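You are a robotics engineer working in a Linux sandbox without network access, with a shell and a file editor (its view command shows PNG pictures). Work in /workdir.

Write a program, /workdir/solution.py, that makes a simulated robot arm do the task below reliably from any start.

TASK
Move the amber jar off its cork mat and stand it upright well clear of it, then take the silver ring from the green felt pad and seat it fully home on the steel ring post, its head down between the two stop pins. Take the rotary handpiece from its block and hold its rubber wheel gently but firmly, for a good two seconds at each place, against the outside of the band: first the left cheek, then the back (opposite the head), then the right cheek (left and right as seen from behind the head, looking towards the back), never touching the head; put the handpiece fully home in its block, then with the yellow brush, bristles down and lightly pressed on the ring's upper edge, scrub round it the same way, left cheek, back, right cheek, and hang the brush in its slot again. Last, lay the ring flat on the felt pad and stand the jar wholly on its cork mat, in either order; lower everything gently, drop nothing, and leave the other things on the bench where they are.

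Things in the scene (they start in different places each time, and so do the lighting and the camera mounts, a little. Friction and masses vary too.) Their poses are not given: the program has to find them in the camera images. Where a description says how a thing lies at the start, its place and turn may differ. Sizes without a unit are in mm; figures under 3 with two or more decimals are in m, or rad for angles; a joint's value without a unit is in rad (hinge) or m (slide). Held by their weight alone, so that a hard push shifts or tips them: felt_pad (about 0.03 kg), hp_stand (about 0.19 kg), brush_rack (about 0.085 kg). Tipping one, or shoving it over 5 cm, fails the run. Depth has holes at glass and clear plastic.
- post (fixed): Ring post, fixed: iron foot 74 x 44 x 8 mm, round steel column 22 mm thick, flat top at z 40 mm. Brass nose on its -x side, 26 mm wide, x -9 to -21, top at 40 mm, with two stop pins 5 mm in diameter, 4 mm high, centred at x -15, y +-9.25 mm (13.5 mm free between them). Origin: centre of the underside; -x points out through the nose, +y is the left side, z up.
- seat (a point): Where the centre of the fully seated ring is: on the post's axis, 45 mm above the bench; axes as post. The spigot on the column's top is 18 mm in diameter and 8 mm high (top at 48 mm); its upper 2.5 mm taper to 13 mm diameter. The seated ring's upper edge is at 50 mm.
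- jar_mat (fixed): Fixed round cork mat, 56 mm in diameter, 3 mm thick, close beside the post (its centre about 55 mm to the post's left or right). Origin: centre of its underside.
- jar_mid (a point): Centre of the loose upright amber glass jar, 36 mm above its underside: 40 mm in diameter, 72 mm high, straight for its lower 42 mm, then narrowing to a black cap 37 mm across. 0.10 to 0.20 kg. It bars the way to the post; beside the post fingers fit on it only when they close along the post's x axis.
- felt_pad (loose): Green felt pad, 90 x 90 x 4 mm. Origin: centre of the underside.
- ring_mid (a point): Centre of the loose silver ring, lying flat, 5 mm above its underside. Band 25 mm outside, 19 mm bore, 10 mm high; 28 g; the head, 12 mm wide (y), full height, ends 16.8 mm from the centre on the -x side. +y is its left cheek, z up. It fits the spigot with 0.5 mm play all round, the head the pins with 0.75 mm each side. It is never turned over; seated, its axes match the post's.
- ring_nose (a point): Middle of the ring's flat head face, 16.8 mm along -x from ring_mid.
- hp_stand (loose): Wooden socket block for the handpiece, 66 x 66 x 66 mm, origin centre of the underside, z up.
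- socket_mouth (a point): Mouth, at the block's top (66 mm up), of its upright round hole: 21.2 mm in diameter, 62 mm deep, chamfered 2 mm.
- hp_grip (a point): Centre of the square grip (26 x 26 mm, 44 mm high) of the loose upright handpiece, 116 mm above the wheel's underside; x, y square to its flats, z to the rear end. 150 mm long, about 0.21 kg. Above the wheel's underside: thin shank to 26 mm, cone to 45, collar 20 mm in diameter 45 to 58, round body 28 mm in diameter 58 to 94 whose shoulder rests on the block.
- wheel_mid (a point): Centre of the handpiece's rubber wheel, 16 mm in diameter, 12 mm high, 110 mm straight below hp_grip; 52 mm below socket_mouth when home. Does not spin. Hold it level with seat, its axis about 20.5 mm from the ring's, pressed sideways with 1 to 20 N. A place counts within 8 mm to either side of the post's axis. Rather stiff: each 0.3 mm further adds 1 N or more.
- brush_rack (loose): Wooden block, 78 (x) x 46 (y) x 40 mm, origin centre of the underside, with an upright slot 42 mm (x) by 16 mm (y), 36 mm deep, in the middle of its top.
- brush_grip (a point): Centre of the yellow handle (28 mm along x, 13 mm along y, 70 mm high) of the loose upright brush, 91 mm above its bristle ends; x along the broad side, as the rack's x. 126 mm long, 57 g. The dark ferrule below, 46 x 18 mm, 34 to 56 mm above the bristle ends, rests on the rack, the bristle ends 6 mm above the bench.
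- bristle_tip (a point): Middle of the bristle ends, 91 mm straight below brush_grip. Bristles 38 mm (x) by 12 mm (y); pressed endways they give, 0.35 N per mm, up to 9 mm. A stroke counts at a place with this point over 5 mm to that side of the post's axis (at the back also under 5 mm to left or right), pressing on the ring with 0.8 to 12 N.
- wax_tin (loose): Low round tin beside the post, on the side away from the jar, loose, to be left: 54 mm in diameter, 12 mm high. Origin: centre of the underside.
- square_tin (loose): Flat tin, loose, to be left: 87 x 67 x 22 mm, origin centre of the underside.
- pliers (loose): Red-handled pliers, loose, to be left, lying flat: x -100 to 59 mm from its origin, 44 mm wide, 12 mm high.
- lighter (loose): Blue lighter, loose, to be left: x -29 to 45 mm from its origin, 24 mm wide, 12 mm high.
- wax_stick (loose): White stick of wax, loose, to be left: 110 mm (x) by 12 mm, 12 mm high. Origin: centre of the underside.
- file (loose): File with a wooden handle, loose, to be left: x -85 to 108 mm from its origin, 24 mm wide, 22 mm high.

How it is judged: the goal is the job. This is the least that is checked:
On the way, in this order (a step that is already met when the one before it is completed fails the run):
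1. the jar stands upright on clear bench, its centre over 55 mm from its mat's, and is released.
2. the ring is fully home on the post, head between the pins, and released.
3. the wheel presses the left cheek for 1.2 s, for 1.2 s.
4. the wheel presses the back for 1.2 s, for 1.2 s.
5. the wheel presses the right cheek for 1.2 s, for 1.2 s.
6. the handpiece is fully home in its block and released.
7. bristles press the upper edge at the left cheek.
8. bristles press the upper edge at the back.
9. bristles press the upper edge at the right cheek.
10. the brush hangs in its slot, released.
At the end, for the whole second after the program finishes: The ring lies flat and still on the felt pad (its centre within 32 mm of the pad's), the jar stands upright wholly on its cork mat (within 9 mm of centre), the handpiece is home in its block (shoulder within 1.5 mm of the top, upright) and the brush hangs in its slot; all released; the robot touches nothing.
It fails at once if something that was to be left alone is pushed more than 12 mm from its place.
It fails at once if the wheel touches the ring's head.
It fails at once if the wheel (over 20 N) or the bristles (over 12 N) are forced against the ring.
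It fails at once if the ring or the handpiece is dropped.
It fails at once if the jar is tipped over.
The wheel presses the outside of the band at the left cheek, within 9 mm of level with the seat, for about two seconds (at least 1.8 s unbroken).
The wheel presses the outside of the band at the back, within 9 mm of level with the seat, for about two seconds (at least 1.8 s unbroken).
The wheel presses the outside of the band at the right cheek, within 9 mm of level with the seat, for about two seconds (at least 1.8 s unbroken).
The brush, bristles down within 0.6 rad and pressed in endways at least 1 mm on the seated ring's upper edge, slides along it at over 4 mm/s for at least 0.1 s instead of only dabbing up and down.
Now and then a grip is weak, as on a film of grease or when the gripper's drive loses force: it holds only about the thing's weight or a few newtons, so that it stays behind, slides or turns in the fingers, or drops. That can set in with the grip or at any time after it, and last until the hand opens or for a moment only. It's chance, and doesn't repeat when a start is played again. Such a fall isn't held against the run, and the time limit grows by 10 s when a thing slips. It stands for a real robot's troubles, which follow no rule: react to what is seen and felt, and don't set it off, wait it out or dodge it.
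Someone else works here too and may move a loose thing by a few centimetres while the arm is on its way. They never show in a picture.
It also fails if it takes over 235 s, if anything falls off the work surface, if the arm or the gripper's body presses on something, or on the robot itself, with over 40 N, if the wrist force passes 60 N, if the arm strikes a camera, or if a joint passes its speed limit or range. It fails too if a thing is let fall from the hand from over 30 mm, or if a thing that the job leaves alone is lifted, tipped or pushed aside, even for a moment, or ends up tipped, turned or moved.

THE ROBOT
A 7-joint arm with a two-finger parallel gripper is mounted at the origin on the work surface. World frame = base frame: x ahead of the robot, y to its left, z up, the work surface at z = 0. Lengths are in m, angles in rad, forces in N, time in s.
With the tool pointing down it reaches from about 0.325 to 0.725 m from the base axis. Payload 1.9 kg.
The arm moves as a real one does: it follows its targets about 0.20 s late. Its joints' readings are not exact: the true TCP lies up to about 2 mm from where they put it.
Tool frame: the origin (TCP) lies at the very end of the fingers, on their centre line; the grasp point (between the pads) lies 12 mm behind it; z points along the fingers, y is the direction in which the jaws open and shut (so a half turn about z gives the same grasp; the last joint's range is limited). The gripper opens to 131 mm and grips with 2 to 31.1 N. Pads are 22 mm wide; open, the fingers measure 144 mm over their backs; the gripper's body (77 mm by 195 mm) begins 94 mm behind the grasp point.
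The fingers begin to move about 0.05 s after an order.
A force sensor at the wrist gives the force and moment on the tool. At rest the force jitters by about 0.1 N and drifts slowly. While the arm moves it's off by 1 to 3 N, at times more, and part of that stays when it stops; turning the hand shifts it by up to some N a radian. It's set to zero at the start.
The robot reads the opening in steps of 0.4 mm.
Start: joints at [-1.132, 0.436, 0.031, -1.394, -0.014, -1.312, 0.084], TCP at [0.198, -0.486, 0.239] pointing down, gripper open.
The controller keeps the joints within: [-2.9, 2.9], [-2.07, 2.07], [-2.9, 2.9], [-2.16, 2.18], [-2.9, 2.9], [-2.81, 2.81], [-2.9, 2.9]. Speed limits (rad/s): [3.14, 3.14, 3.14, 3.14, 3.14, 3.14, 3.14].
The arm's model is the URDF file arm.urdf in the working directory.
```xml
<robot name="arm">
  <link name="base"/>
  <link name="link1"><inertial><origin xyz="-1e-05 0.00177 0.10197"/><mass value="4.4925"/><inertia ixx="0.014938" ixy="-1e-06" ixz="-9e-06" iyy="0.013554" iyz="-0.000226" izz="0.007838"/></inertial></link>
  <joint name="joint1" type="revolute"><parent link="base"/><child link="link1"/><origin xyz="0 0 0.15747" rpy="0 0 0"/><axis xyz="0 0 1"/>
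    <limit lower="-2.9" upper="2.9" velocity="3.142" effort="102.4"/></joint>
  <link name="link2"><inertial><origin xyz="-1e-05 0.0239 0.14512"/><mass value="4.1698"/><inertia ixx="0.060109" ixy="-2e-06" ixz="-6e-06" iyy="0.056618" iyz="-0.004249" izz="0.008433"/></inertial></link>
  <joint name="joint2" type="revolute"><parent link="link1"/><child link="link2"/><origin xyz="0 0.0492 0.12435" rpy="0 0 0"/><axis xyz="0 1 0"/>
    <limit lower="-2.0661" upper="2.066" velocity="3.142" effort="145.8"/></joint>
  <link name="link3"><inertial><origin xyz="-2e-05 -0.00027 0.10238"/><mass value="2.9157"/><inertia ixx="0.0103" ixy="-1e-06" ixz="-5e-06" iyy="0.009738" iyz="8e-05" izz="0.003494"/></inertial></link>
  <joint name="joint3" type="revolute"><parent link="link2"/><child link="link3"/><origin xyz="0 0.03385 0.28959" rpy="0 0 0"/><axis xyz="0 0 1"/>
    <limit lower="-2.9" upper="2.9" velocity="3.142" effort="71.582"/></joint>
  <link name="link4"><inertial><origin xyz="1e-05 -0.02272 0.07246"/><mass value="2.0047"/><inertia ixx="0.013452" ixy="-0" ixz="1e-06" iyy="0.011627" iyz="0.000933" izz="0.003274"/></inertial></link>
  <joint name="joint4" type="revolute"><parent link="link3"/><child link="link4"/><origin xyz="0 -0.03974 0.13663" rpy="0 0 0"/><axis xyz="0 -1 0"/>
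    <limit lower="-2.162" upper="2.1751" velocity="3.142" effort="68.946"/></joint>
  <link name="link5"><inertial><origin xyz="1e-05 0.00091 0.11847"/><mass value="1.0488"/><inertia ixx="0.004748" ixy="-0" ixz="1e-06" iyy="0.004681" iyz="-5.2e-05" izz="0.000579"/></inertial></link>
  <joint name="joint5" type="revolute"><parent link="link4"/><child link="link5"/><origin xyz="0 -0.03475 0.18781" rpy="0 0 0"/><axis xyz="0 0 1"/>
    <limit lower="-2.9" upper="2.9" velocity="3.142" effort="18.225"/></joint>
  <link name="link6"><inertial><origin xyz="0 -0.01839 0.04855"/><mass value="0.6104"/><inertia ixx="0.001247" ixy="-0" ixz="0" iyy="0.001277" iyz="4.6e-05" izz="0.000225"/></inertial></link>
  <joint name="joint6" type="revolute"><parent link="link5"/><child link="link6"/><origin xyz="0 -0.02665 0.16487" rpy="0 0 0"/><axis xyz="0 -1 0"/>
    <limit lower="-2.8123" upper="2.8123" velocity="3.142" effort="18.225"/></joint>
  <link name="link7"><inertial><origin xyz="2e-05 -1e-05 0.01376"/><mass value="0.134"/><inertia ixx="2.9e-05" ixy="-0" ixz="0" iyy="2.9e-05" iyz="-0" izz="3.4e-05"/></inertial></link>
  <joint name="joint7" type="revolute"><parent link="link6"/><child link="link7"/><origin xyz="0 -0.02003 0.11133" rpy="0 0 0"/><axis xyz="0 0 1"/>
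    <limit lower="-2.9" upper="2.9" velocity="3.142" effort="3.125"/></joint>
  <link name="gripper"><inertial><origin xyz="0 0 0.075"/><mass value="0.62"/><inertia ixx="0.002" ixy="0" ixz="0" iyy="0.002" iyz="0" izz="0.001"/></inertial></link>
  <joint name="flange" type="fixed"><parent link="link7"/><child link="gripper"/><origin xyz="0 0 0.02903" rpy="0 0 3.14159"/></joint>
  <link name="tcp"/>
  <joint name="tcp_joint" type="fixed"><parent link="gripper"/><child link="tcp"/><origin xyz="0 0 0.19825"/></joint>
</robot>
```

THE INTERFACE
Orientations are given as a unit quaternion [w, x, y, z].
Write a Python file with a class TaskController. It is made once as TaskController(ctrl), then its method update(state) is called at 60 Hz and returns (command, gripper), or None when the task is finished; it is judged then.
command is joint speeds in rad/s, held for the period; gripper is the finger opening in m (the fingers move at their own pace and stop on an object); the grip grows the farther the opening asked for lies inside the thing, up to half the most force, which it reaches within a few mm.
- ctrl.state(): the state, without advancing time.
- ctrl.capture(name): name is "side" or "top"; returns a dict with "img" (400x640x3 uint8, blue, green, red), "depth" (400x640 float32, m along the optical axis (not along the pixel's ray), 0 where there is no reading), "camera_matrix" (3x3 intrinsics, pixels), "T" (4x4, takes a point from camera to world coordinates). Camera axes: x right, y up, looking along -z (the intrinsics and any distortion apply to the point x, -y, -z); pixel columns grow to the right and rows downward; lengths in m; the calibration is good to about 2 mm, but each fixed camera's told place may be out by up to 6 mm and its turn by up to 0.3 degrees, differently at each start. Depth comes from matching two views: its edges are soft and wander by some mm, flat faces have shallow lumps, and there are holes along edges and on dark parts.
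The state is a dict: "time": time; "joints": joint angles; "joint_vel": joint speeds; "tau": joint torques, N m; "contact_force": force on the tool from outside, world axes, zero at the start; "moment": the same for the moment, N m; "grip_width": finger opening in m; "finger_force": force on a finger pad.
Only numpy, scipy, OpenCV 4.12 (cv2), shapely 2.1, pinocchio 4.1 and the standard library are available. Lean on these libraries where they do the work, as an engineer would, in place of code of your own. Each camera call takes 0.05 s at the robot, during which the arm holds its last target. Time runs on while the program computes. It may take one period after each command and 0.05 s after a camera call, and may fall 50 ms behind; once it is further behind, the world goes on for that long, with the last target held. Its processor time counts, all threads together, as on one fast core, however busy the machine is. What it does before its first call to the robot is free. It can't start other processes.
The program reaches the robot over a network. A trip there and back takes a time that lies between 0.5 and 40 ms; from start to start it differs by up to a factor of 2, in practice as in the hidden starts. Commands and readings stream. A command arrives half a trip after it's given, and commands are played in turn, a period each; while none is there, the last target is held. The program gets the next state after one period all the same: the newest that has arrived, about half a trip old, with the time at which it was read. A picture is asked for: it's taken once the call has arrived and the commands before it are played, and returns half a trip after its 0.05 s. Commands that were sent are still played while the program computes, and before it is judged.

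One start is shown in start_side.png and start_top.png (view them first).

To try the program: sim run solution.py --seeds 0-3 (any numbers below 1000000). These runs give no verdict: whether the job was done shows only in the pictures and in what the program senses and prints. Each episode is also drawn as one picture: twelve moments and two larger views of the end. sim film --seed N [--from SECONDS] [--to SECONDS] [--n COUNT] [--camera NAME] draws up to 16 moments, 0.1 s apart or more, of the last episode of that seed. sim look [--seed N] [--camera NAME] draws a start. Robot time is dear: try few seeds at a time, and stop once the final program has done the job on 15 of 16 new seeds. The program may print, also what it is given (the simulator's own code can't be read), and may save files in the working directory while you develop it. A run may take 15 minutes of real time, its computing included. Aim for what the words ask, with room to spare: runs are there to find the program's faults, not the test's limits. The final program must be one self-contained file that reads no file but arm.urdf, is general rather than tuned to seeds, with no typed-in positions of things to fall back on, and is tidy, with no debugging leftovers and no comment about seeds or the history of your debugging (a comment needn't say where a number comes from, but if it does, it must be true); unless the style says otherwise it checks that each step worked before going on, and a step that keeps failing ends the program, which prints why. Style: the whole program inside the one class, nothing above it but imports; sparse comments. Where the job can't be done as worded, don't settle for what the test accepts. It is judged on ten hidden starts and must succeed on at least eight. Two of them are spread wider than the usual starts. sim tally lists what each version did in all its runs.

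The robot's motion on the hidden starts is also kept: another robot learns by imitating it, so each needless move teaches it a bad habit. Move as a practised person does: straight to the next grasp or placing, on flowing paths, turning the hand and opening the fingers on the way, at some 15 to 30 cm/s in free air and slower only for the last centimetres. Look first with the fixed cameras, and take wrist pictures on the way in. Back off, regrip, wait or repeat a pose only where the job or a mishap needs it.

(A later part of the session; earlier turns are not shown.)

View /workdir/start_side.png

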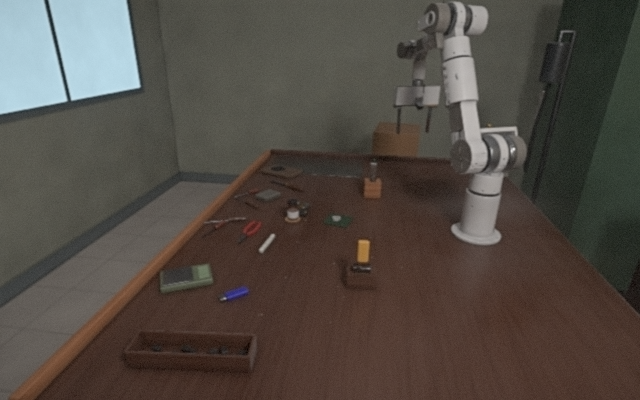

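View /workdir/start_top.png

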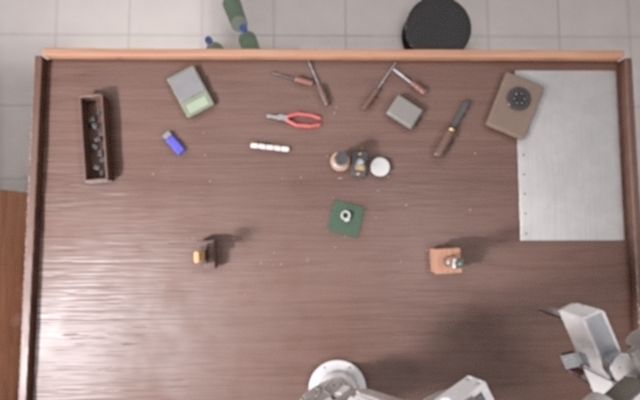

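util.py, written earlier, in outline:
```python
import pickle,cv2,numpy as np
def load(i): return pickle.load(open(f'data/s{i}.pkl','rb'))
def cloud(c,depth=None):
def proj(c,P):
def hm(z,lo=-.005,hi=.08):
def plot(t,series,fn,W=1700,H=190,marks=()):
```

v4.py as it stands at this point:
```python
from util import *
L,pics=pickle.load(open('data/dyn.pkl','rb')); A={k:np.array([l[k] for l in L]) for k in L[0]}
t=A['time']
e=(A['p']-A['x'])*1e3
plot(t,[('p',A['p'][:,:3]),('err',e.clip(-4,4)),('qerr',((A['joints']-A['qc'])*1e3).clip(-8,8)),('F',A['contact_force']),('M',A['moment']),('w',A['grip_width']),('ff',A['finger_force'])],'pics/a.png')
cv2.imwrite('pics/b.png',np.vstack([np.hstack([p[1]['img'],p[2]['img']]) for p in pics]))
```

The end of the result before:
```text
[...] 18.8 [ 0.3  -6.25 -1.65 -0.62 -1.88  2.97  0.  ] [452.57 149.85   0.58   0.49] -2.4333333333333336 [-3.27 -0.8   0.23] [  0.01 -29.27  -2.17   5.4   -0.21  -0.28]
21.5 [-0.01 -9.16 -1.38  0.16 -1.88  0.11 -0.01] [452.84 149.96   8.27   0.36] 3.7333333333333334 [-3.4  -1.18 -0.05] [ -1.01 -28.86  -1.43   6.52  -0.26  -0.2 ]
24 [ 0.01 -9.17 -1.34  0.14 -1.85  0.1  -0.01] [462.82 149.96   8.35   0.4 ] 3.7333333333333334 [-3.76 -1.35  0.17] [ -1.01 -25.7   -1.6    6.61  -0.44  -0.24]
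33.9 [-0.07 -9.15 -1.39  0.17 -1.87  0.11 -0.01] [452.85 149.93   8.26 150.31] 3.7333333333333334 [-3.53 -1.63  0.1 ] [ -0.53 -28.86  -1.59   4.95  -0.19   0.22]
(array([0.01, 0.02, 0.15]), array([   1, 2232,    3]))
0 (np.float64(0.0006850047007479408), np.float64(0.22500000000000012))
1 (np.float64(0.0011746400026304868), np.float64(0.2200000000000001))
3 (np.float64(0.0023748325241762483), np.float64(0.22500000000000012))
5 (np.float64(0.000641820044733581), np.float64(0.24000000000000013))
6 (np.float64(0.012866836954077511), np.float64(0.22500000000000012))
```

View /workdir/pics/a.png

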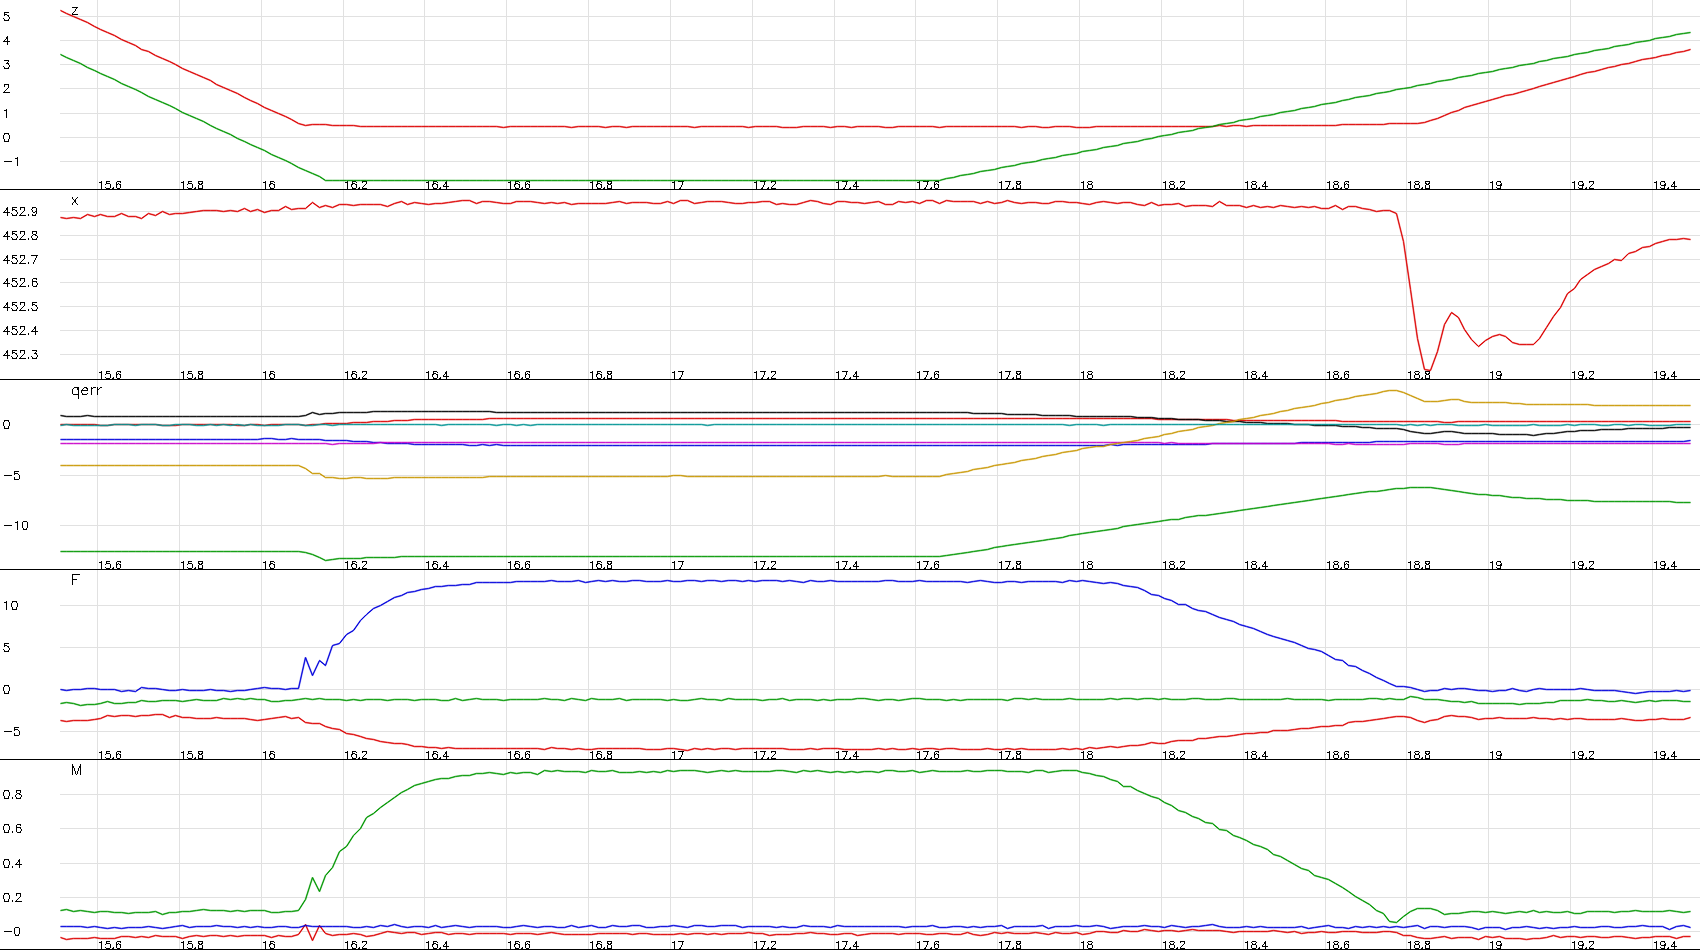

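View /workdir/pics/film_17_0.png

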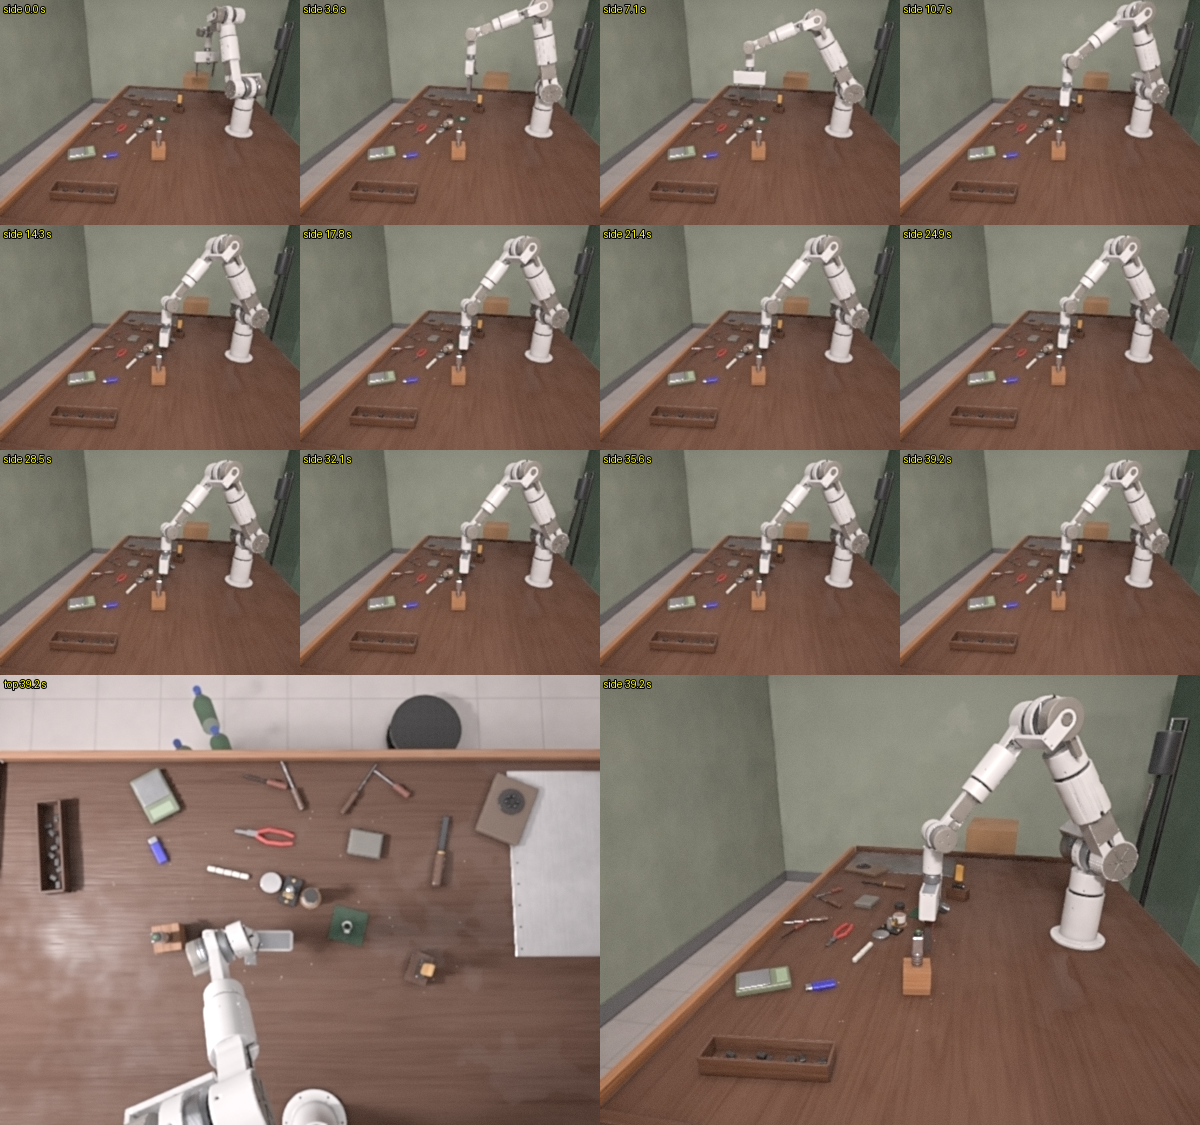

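```bash
cd /workdir; cat > vis.py <<'E'
import cv2
import numpy as np
import pinocchio as pin
from scipy import ndimage
class V:
    def __init__(self):
        self.cam={}
        box,disc=self.box,self.disc
        self.shapes={
         'post':[box(-37,37,22,0,8,1),disc(4.5,8,10,2,x=-28),disc(4.5,8,10,2,x=28),disc(11,8,40,3),box(-21,-9,13,32,40,4),disc(9,40,46,5),disc(6.5,46,48,6)],
         'ring':[disc(12.5,4,14,1),box(-16.8,-10,6,4,14,1),disc(12.5,14,14,1),disc(9.5,14,14,2)],
         'mat':[disc(28,0,3,1)],
         'jar':[disc(20,0,42,1),disc(18.5,58,72,2)],
         'jarmat':[disc(28,0,3,3),disc(20,3,45,1),disc(18.5,61,75,2)],
         'pad':[box(-45,45,45,0,4,1)],
         'hp':[box(-33,33,33,0,66,1),disc(14,66,102,2),box(-13,13,13,102,146,3),disc(10,146,156,4),disc(5,156,158,5)],
         'brush':[box(-39,39,23,0,40,1),box(-23,23,9,40,62,2),box(-14,14,6.5,62,132,3)],
        }
    @staticmethod
    def box(x0,x1,hy,z0,z1,paint):
        return np.array([[x0,-hy],[x1,-hy],[x1,hy],[x0,hy]])/1e3,z0/1e3,z1/1e3,paint
    @staticmethod
    def disc(r,z0,z1,paint,x=0,y=0):
        a=np.arange(20)*np.pi/10
        return np.c_[x+r*np.cos(a),y+r*np.sin(a)]/1e3,z0/1e3,z1/1e3,paint
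    @staticmethod
    def rot(a):
        return np.array([[np.cos(a),-np.sin(a)],[np.sin(a),np.cos(a)]])
    def project(self,name,P):
        K,T=self.cam[name]
        p=(P-T[:3,3])@T[:3,:3]
        return K[:2,2]+p[...,:2]/p[...,2:]*[-K[0,0],K[1,1]]
    def cloud(self,name,depth):
        K,T=self.cam[name]
        v,u=np.indices(depth.shape)
        rays=np.dstack([(u-K[0,2])/K[0,0],(K[1,2]-v)/K[1,1],-np.ones(u.shape)])@T[:3,:3].T
        return T[:3,3]+rays*np.where(depth>0,depth,np.nan)[...,None]
    def level(self,name,depth):
        T=self.cam[name][1]
        P=self.cloud(name,depth)[::2,::2].reshape(-1,3)
        P=P[(abs(P[:,2])<.025)&(abs(P[:,0]-.45)<.3)&(abs(P[:,1])<.5)]
        A=np.c_[P[:,:2]-T[:2,3],np.ones(len(P))]; c=np.array([0,0,np.median(P[:,2])])
        for tol in (.008,.005,.004,.004):
            k=abs(A@c-P[:,2])<tol; c=np.linalg.lstsq(A[k],P[k,2],rcond=None)[0]
        T[:3,:3]=pin.exp3(np.array([-c[1],c[0],0]))@T[:3,:3]; T[2,3]-=c[2]
        return c
    def render(self,name,shape,pose,corner,size,cell):
        S=8; w,h=size; eye=self.cam[name][1][:2,3]
        lab=np.zeros((h*S,w*S),np.uint8)
        def fill(p,k): cv2.fillConvexPoly(lab,cv2.convexHull(p),k,cv2.LINE_8,4)
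        for poly,z0,z1,paint in shape:
            xy=poly@self.rot(pose[2]).T+pose[:2]; n=len(xy)
            px=self.project(name,np.c_[np.r_[xy,xy],np.repeat([z0,z1],n)])
            px=np.round(((px-corner+.5)*S-.5)*16).astype(np.int32)
            fill(px,3*paint-2)
            if n==4:
                for i in (0,2):
                    if (eye-xy[i])@(xy[i]-xy[i-1])>0: fill(px[[i,i+1,i+4,i+5]],3*paint-1)
            fill(px[n:],3*paint)
        n=3*max(p[3] for p in shape)+1
        cov=np.bincount((cell*n+lab).ravel(),minlength=h*w*n).reshape(h,w,n).astype(np.float32)/S**2
        return cv2.GaussianBlur(cov,(0,0),self.sig).reshape(h*w,n)
    sig=.8; grid=6
    def fit(self,name,img,shape,pose,rounds=8,dbg=None):
        pose=np.array(pose,float)
        pts=np.vstack([np.c_[p@self.rot(pose[2]).T+pose[:2],np.full(len(p),z)] for p,*zz,_ in shape for z in zz])
        px=self.project(name,pts)
        corner=np.floor(px.min(0)-4).astype(int); w,h=size=np.ceil(px.max(0)+5).astype(int)-corner
        y=img[corner[1]:corner[1]+h,corner[0]:corner[0]+w].reshape(-1,3).astype(float)
        cell=np.arange(h*w).reshape(h,w).repeat(8,0).repeat(8,1)
        hats=[np.maximum(0,1-abs(np.linspace(0,n//self.grid,n)[:,None]-np.arange(n//self.grid+1))) for n in (h,w)]
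        ground=np.kron(*hats)
        def basis(p):
            c=self.render(name,shape,p,corner,size,cell); return np.c_[c[:,:1]*ground,c[:,1:]]
        steps=np.array([.0007,.0007,.0009/np.linalg.norm(shape[0][0],axis=1).max()])
        y0=y.mean(0); y=y-y0; wt=np.ones((h*w,1))
        for it in range(rounds):
            B=basis(pose); Bw=B*wt
            inv=np.linalg.solve(Bw.T@Bw+.01*np.eye(B.shape[1]),Bw.T)
            col=inv@(y*wt); r=y-B@col
            J=[(basis(pose+d)-basis(pose-d))@col*wt/2 for d in np.diag(steps)]
            J=np.array([(j-Bw@(inv@j)).ravel() for j in J])
            H=J@J.T
            d=np.linalg.solve(H+1e-3*np.trace(H)*np.eye(3),J@(r*wt).ravel())
            pose+=np.clip(d,-4,4)*steps
            e=(r**2).sum(1,keepdims=True); wt=1/np.sqrt(1+e/(4*e.mean()))
            if abs(d).max()<.05 and it: break
        if dbg is not None: dbg.append(np.vstack([cv2.resize(np.clip(a.reshape(h,w,3),0,255).astype(np.uint8),(210,210),interpolation=cv2.INTER_CUBIC) for a in (y+y0,B@col+y0,128+4*r)]))
        return pose,np.sqrt(e.mean())
E
cat > v6.py <<'E'
import os; os.environ['OPENBLAS_NUM_THREADS']='1'
from util import *; from vis import *; import time,sys
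np.set_printoptions(precision=1,suppress=True,linewidth=200)
dbg={k:[] for k in ('post','ring','jarmat','hp','brush')}; res={}
for i in range(16):
    D=load(i); v=V(); im={}
    for n in ('side','top'):
        v.cam[n]=(D[n][0]['camera_matrix'],D[n][0]['T'].copy())
        dd=np.array([c['depth'] for c in D[n][:3]]); dep=dd.sum(0)/np.maximum((dd>0).sum(0),1)
        c=v.level(n,dep); im[n]=np.mean([c['img'] for c in D[n][:3]],0)
    P=v.cloud('top',dep); z=P[...,2]; img=im['top']; area=(abs(P[...,0]-.5)<.27)&(abs(P[...,1])<.48)
    def blobs(m,k=8):
        l,n=ndimage.label(m&area); return [P[l==j] for j in range(1,n+1) if (l==j).sum()>=k]
    g={}
    for b in blobs(z>.057):
        h=np.percentile(b[:,2],97); c=b[b[:,2]>h-.015].mean(0)
        k='jarmat' if .067<h<.08 and len(b)<250 else 'brush' if .11<h<.14 else 'hp' if .14<h<.17 else None
        if k: g[k]=c[:2]
    g['post']=min((b[b[:,2]>b[:,2].max()-.006].mean(0)[:2] for b in blobs(z>.03) if b[:,2].max()<.057),key=lambda p:np.linalg.norm(p-g['jarmat']))
    gr=(img[...,1]>1.12*img[...,2])&(img[...,1]>img[...,0])
    l,n=ndimage.label(gr&(z<.02)&area); m=l==np.argmax(np.bincount(l.ravel())[1:])+1
    g['ring']=max(blobs(ndimage.binary_fill_holes(m)&~gr),key=len).mean(0)[:2]
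    print(i,end=' ')
    for k in dbg:
        t=time.time()
        yaws={'jarmat':[0],'hp':np.arange(4)*np.pi/8,'brush':np.arange(-4,4)*np.pi/8}.get(k,np.arange(-6,6)*np.pi/6)
        c=sorted((v.fit('top',img,v.shapes[k],[*g[k],a],4) for a in yaws),key=lambda x:x[1])
        p,e=v.fit('top',img,v.shapes[k],c[0][0],12,dbg[k]); res[i,k]=p
        print(k,p*[1e3,1e3,57.3],'%.1f %.2fs'%(e,time.time()-t),end=' ')
    res[i,'cam']=v.cam; res[i,'im']=im
    print()
pickle.dump(res,open('data/res.pkl','wb'))
for k in dbg: cv2.imwrite(f'pics/{k}.png',np.vstack([np.hstack(dbg[k][:8]),np.hstack(dbg[k][8:])]))
E
python3 v6.py
```

View /workdir/pics/post.png

View /workdir/pics/ring.png

View /workdir/pics/brush.png

View /workdir/pics/hp.png

View /workdir/pics/jarmat.png

```text
0 post [587.9  60.6 -18.4] 24.5 0.47s ring [495.2 -87.1  -4.1] 16.5 0.16s jarmat [567.9   7.7 -20.8] 15.8 0.06s hp [466.5 364.3   8. ] 26.4 0.28s brush [ 385.5 -267.9  -20.1] 11.4 0.32s 
1 post [ 585.    16.4 -167.7] 23.8 0.43s ring [428.  -98.1  52.1] 15.2 0.12s jarmat [616.  -40.2  27.9] 16.3 0.05s hp [ 530.8 -254.8   74.8] 20.8 0.24s brush [494.4 271.7   6.3] 12.7 0.26s 
2 post [615.6 -17.  -15.6] 19.4 0.38s ring [505.9  -9.4 -23. ] 15.9 0.14s jarmat [597.2 -74.   36.7] 13.6 0.05s hp [582.4 365.   72.7] 22.8 0.29s brush [ 512.2 -271.2    8.1] 11.5 0.28s 
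3 post [520.1  11.3   1.7] 20.1 0.40s ring [429.8 104.1  21.5] 16.3 0.13s jarmat [528.8 -49.9  -8.8] 16.0 0.05s hp [ 399.5 -232.2   68.9] 11.4 0.21s brush [476.2 268.1   8. ] 25.3 0.27s 
4 post [653.  -73.5 -16.2] 17.0 0.37s ring [ 489.  -108.1    1.1] 16.6 0.14s jarmat [ 642.5 -131.9    0. ] 14.5 0.06s hp [568.6 240.2  83.8] 23.9 0.19s brush [ 348.5 -334.5   25.2] 10.4 0.31s 
5 post [601.   73.6  34.3] 25.8 0.43s ring [460.6  41.5  19.9] 15.1 0.14s jarmat [617.   91.3 -16.5] 18.7 0.06s hp [ 442.5 -270.5   18.3] 14.0 0.30s brush [559.7 254.5  -9.5] 20.6 0.34s 
6 post [537.7 -79.3  -4.3] 13.5 0.44s ring [436.4  76.3  28.5] 13.4 0.13s jarmat [549.1 -24.2   1.1] 8.8 0.06s hp [385.5 259.6  74.4] 25.3 0.29s brush [ 405.1 -293.1   -5.3] 11.1 0.35s 
7 post [526.   82.7  -9. ] 22.7 0.44s ring [469.9 -88.5 -52.3] 14.9 0.14s jarmat [518.   22.5   2.8] 18.2 0.06s hp [452.  250.5   5.2] 24.0 0.23s brush [ 443.9 -319.6  -27.8] 10.7 0.38s 
8 post [571.   45.3  12. ] 17.1 0.42s ring [441.4 -51.1 -34.7] 18.1 0.14s jarmat [561.6  99.2   6.4] 18.0 0.06s hp [517.  261.4   4.8] 26.9 0.23s brush [ 458.7 -200.6  -20.9] 11.6 0.27s 
9 post [577.3 -76.4   9.8] 22.4 0.43s ring [466.1 -82.1  30.1] 15.6 0.14s jarmat [569.1 -21.6 -31.2] 20.4 0.05s hp [516.9 270.7  18.3] 23.1 0.22s brush [ 354.5 -329.6   -2.7] 11.2 0.32s 
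10 post [ 546.2 -140.1  -14.1] 16.5 0.39s ring [ 414.9 -154.    -5.6] 16.2 0.14s jarmat [ 531.3 -196.    -2.4] 14.1 0.06s hp [449.5 302.1  82.6] 22.9 0.26s brush [ 405.9 -324.8   21.4] 9.3 0.36s 
11 post [607.1  61.4 -18.6] 17.8 0.45s ring [428.5  96.7  -0.2] 15.2 0.14s jarmat [626.6 114.2 -12.8] 23.0 0.06s hp [453.8 299.5  14. ] 25.3 0.26s brush [ 451.6 -215.7  -22.7] 9.6 0.26s 
12 post [583.9 114.9 -13. ] 21.9 0.41s ring [449.1  72.4 -36.5] 13.9 0.15s jarmat [572.2  56.  -11.2] 18.5 0.06s hp [536.  324.4  83.3] 21.2 0.30s brush [ 453.  -190.2   15.7] 10.2 0.33s 
Traceback (most recent call last):
  File "/workdir/v6.py", line 22, in <module>
    g['ring']=max(blobs(ndimage.binary_fill_holes(m)&~gr),key=len).mean(0)[:2]
              ~~~^^^^^^^^^^^^^^^^^^^^^^^^^^^^^^^^^^^^^^^^^^^^^^^^^
ValueError: max() iterable argument is empty
```

```text
The path /workdir/pics/post.png does not exist. Please provide a valid path.
```

```text
The path /workdir/pics/ring.png does not exist. Please provide a valid path.
```

```text
The path /workdir/pics/brush.png does not exist. Please provide a valid path.
```

```text
The path /workdir/pics/hp.png does not exist. Please provide a valid path.
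```

```text
The path /workdir/pics/jarmat.png does not exist. Please provide a valid path.
```

```bash
cd /workdir; python3 - <<'E'
s=open('v6.py').read()
s=s.replace("g['ring']=max(blobs(ndimage.binary_fill_holes(m)&~gr),key=len).mean(0)[:2]","hull=cv2.fillConvexPoly(np.zeros(m.shape,np.uint8),cv2.convexHull(cv2.findNonZero(m.astype(np.uint8))),1)>0; g['ring']=max(blobs(hull&(img[...,2]>np.median(img[m][:,2])+65)),key=len).mean(0)[:2]")
open('v6.py','w').write(s)
E
python3 v6.py | tail -3
```

View /workdir/pics/post.png

View /workdir/pics/ring.png

```text
12 post [583.9 114.9 -13. ] 21.9 0.39s ring [449.   72.4 -35.8] 13.6 0.16s jarmat [572.2  56.  -11.2] 18.5 0.06s hp [536.  324.4  83.3] 21.2 0.27s brush [ 453.  -190.2   15.7] 10.2 0.31s 
13 post [647.7  21.3 -10.2] 19.5 0.37s ring [538.4  93.6  15.8] 11.6 0.12s jarmat [645.3 -36.4   2.6] 13.2 0.05s hp [582.8 343.4  20.7] 22.5 0.29s brush [ 358.4 -237.4   12.5] 8.8 0.31s 
14 post [560.   19.7  14.4] 22.2 0.44s ring [438.2  84.8  14.6] 14.6 0.13s jarmat [546.9  70.8  24.7] 21.6 0.05s hp [ 409.3 -235.7   74.4] 9.8 0.22s brush [508.2 200.   27.4] 15.1 0.32s 
Traceback (most recent call last):
  File "/workdir/v6.py", line 22, in <module>
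    hull=cv2.fillConvexPoly(np.zeros(m.shape,np.uint8),cv2.convexHull(cv2.findNonZero(m.astype(np.uint8))),1)>0; g['ring']=max(blobs(hull&(img[...,2]>np.median(img[m][:,2])+65)),key=len).mean(0)[:2]
                                                                                                                           ~~~^^^^^^^^^^^^^^^^^^^^^^^^^^^^^^^^^^^^^^^^^^^^^^^^^^^^^^^^^^^^
ValueError: max() iterable argument is empty
```

```text
The path /workdir/pics/post.png does not exist. Please provide a valid path.
```

```text
The path /workdir/pics/ring.png does not exist. Please provide a valid path.
```

```bash
cd /workdir; sed -i 's/gr=(img\[...,1\]>1.12\*img\[...,2\])/gr=(img[...,1]>img[...,2])/; s/print(i,end=. .)/print(i,np.median(img[m],0),np.median(img[area],0),end=" ")/' v6.py; python3 v6.py | cut -c1-110
```

View /workdir/pics/post.png

View /workdir/pics/ring.png

```text
0 [100.3 115.   99.3] [ 96.7 107.  135.3] post [587.9  60.6 -18.4] 24.5 0.49s ring [495.1 -87.1  -3.6] 16.1 0.
1 [ 87.3 101.   86. ] [ 94.3 101.7 122.3] post [ 585.    16.4 -167.7] 23.8 0.45s ring [428.  -98.1  52. ] 15.2
2 [ 93.3 106.7  91. ] [ 97.  105.7 132. ] post [615.6 -17.  -15.6] 19.4 0.36s ring [505.9  -9.4 -23.4] 15.8 0.
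3 [110.7 124.7 108.7] [111.  121.3 150.3] post [520.1  11.3   1.7] 20.1 0.40s ring [429.8 104.   21. ] 16.4 0.
4 [ 95.2 109.7  93.7] [109.7 118.7 147. ] post [653.  -73.5 -16.2] 17.0 0.37s ring [ 489.  -108.3    4.7] 16.5
5 [105.  119.7 101.3] [ 96.7 107.3 133.7] post [601.   73.6  34.3] 25.8 0.41s ring [460.6  41.5  19.9] 15.0 0.
6 [100.7 113.7 101.7] [104.7 113.3 137.3] post [537.7 -79.3  -4.3] 13.5 0.41s ring [436.5  76.3  27.9] 13.5 0.
7 [102.3 116.3  99. ] [100.7 111.7 146. ] post [526.   82.7  -9. ] 22.7 0.42s ring [469.9 -88.4 -52. ] 14.8 0.
8 [ 99.  114.   97.3] [ 96.7 107.7 139. ] post [571.   45.3  12. ] 17.1 0.39s ring [441.4 -51.1 -35.2] 18.3 0.
9 [ 95.3 110.7  95. ] [ 94.  104.3 136. ] post [577.3 -76.4   9.8] 22.4 0.45s ring [466.2 -81.9  30.3] 15.6 0.
10 [ 90.7 104.   90.7] [100.  106.7 132.7] post [ 546.2 -140.1  -14.1] 16.5 0.42s ring [ 414.9 -153.9   -4.8] 
11 [ 97.3 112.   96.3] [101.  111.3 137. ] post [607.1  61.4 -18.6] 17.8 0.47s ring [428.5  96.7   0.1] 15.0 0
12 [86.3 98.7 84.3] [ 88.3  96.  117.3] post [583.9 114.9 -13. ] 21.9 0.40s ring [449.1  72.4 -36. ] 13.6 0.13
13 [102.  114.7 102.3] [102.7 112.  141.3] post [647.7  21.3 -10.2] 19.5 0.37s ring [538.4  93.6  16.1] 11.6 0
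14 [ 95.  107.7  92.7] [ 98.3 106.3 128.3] post [560.   19.7  14.4] 22.2 0.46s ring [438.2  84.8  14.8] 14.8 0
15 [105.3 118.3 108. ] [ 95.  105.  134.3] post [604.2  42.2 -13.1] 22.4 0.49s ring [454.8  26.3  22.4] 10.8 0
```

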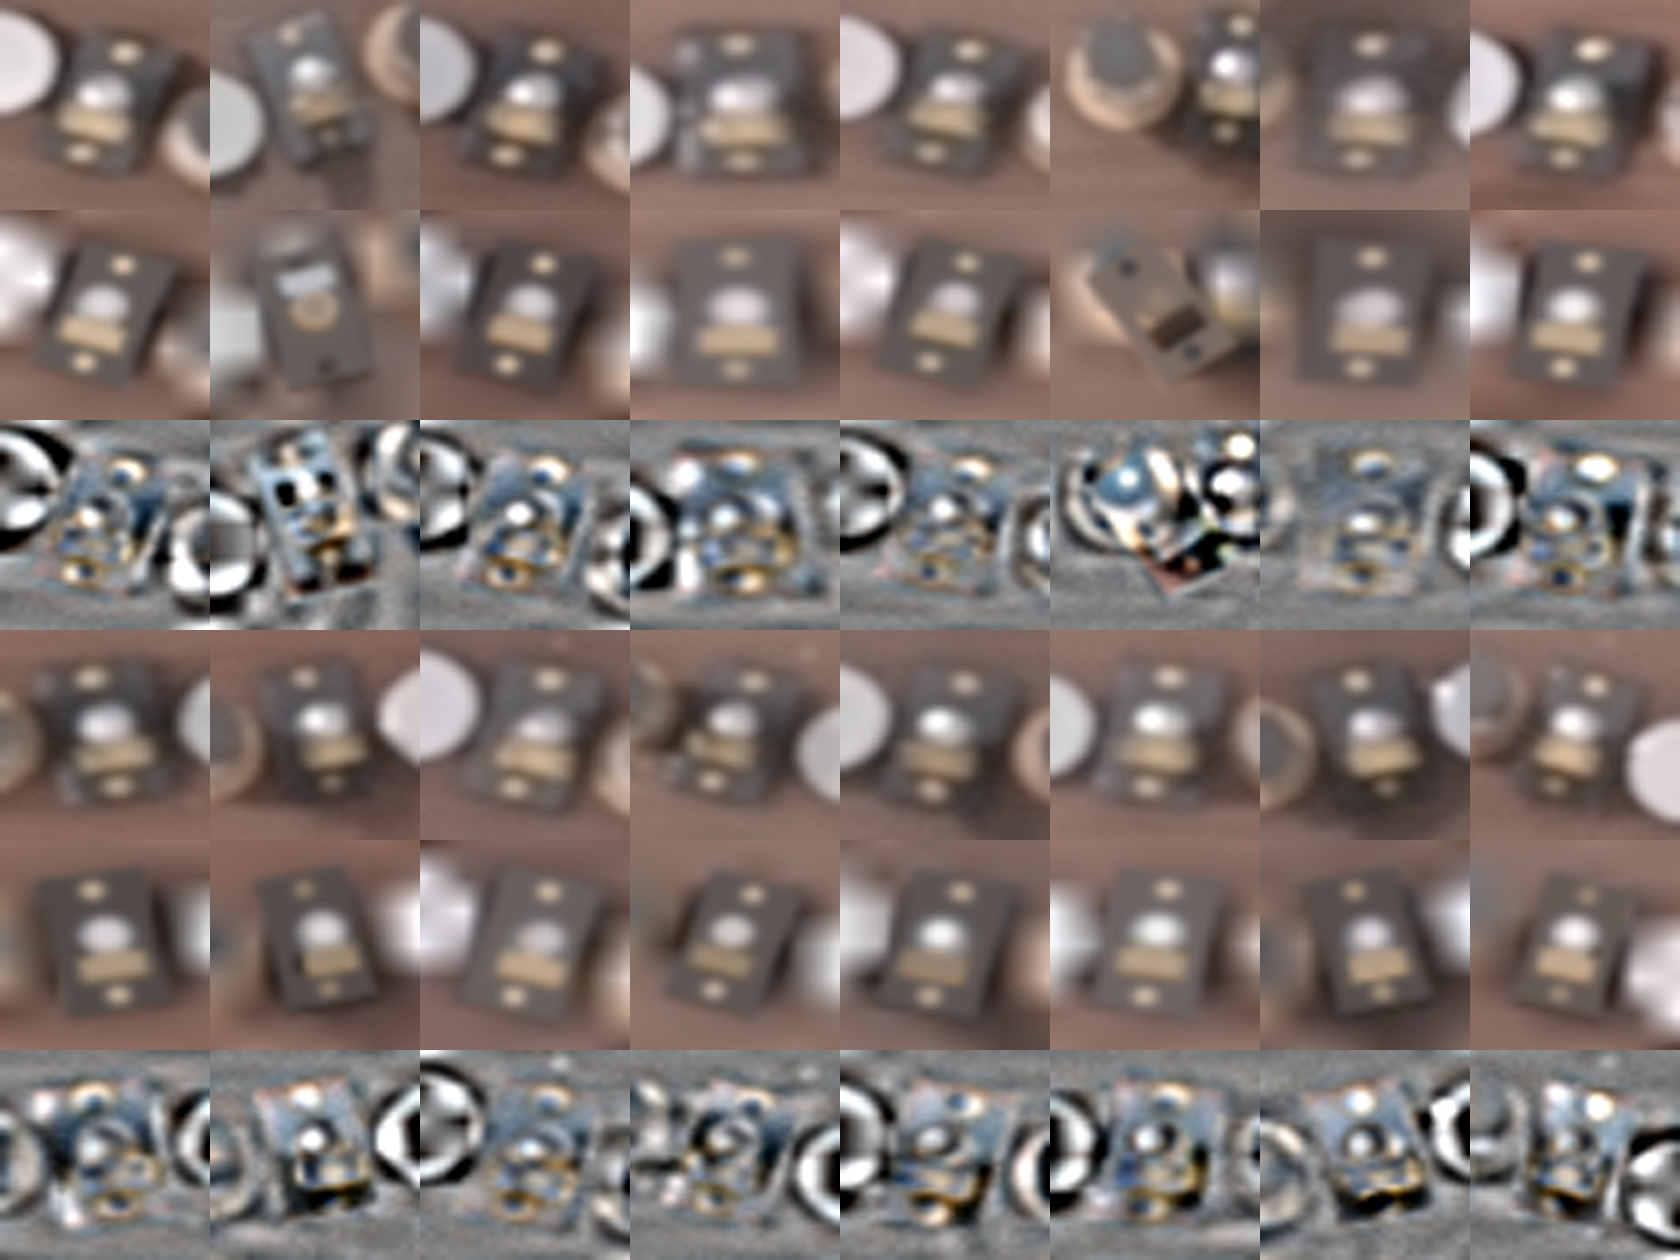

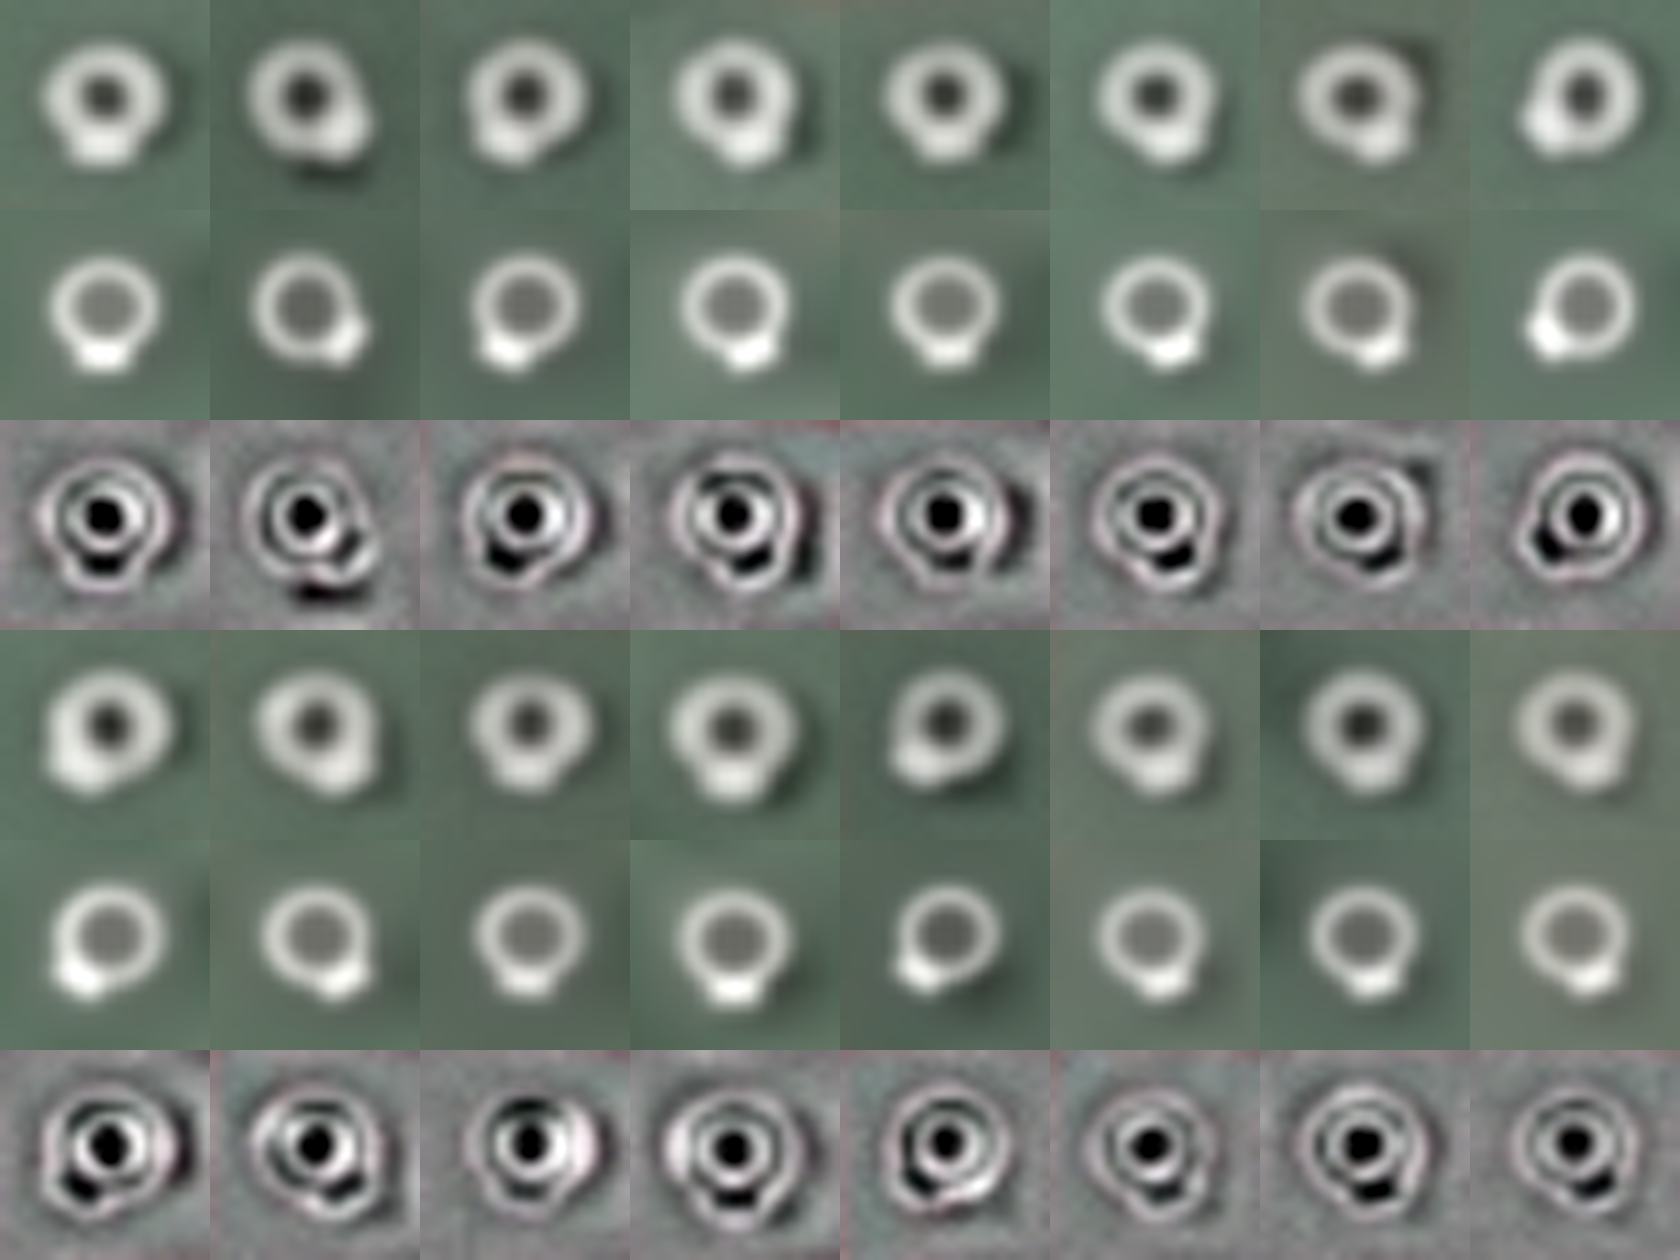

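```bash
cd /workdir; python3 - <<'E'
s=open('vis.py').read()
s=s.replace(".reshape(-1,3).astype(float)\n",".reshape(-1,3).astype(float); y=255*(y/255)**self.gam\n").replace("sig=.8;","sig=.8; gam=2.2;")
s=s.replace("wt=np.ones((h*w,1))","near=cv2.dilate(np.uint8(self.render(name,shape,pose,corner,size,cell)[:,0].reshape(h,w)<.5),cv2.getStructuringElement(cv2.MORPH_ELLIPSE,(2*rim+1,)*2)).reshape(-1,1)*1.; wt=near").replace("dbg=None)","dbg=None,rim=3)")
s=s.replace("wt=1/np.sqrt(1+e/(4*e.mean()))","em=e[near>0].mean(); wt=near/np.sqrt(1+e/(2*em))").replace("np.sqrt(e.mean())","np.sqrt(em)").replace("(y+y0,B@col+y0,128+4*r)","(255*((y+y0)/255)**(1/2.2),near*255*((B@col+y0).clip(0)/255)**(1/2.2),128+4*r*near)")
open('vis.py','w').write(s)
E
cat > v7.py <<'E'
import os; os.environ['OPENBLAS_NUM_THREADS']='1'
from util import *; from vis import *
res=pickle.load(open('data/res.pkl','rb')); v=V()
def ev(k,sh=None,rim=3):
    o=[]
    for i in (0,2,3,4,6,7,8,9,11,12,13,14,15):
        v.cam=res[i,'cam']; o.append(v.fit('top',res[i,'im']['top'],sh or v.shapes[k],res[i,k],5,rim=rim)[1])
    return round(np.mean(o),2)
for g in (1.8,2.2,2.6):
    v.gam=g; r=[]
    for s in (.7,.8,.9,1,1.1,1.2): v.sig=s; r.append(ev('ring'))
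    print(g,*r)
# mean rectified pictures
out=[]
for k,zs in (('ring',[.014]),('post',[.009,.042]),('jarmat',[.075]),('hp',[.146,.155]),('brush',[.132])):
  for z in zs:
    acc=[]
    for i in (0,2,3,4,6,7,8,9,11,12,13,14,15):
        v.cam=res[i,'cam']; p=res[i,k]; a=np.linspace(.05,-.05,401); X,Y=np.meshgrid(a,a,indexing='ij')
        xy=np.dstack([X,Y])@v.rot(p[2]).T+p[:2]; px=v.project('top',np.dstack([xy,X*0+z])).astype(np.float32)
        acc.append(cv2.remap(res[i,'im']['top'].astype(np.float32),px,None,cv2.INTER_CUBIC))
    m=np.mean(acc,0).clip(0,255).astype(np.uint8); m[::40,::4]=255; m[::4,::40]=255; out.append(m)
out.append(out[0]*0)
cv2.imwrite('pics/a.png',np.vstack([np.hstack(out[:4]),np.hstack(out[4:])]))
E
python3 v7.py
```

View /workdir/pics/a.png

```text
1.8 19.45 16.75 15.08 14.09 14.06 14.65
2.2 17.28 14.68 13.19 12.66 12.93 14.04
2.6 15.43 13.06 11.67 11.76 12.19 13.33
```

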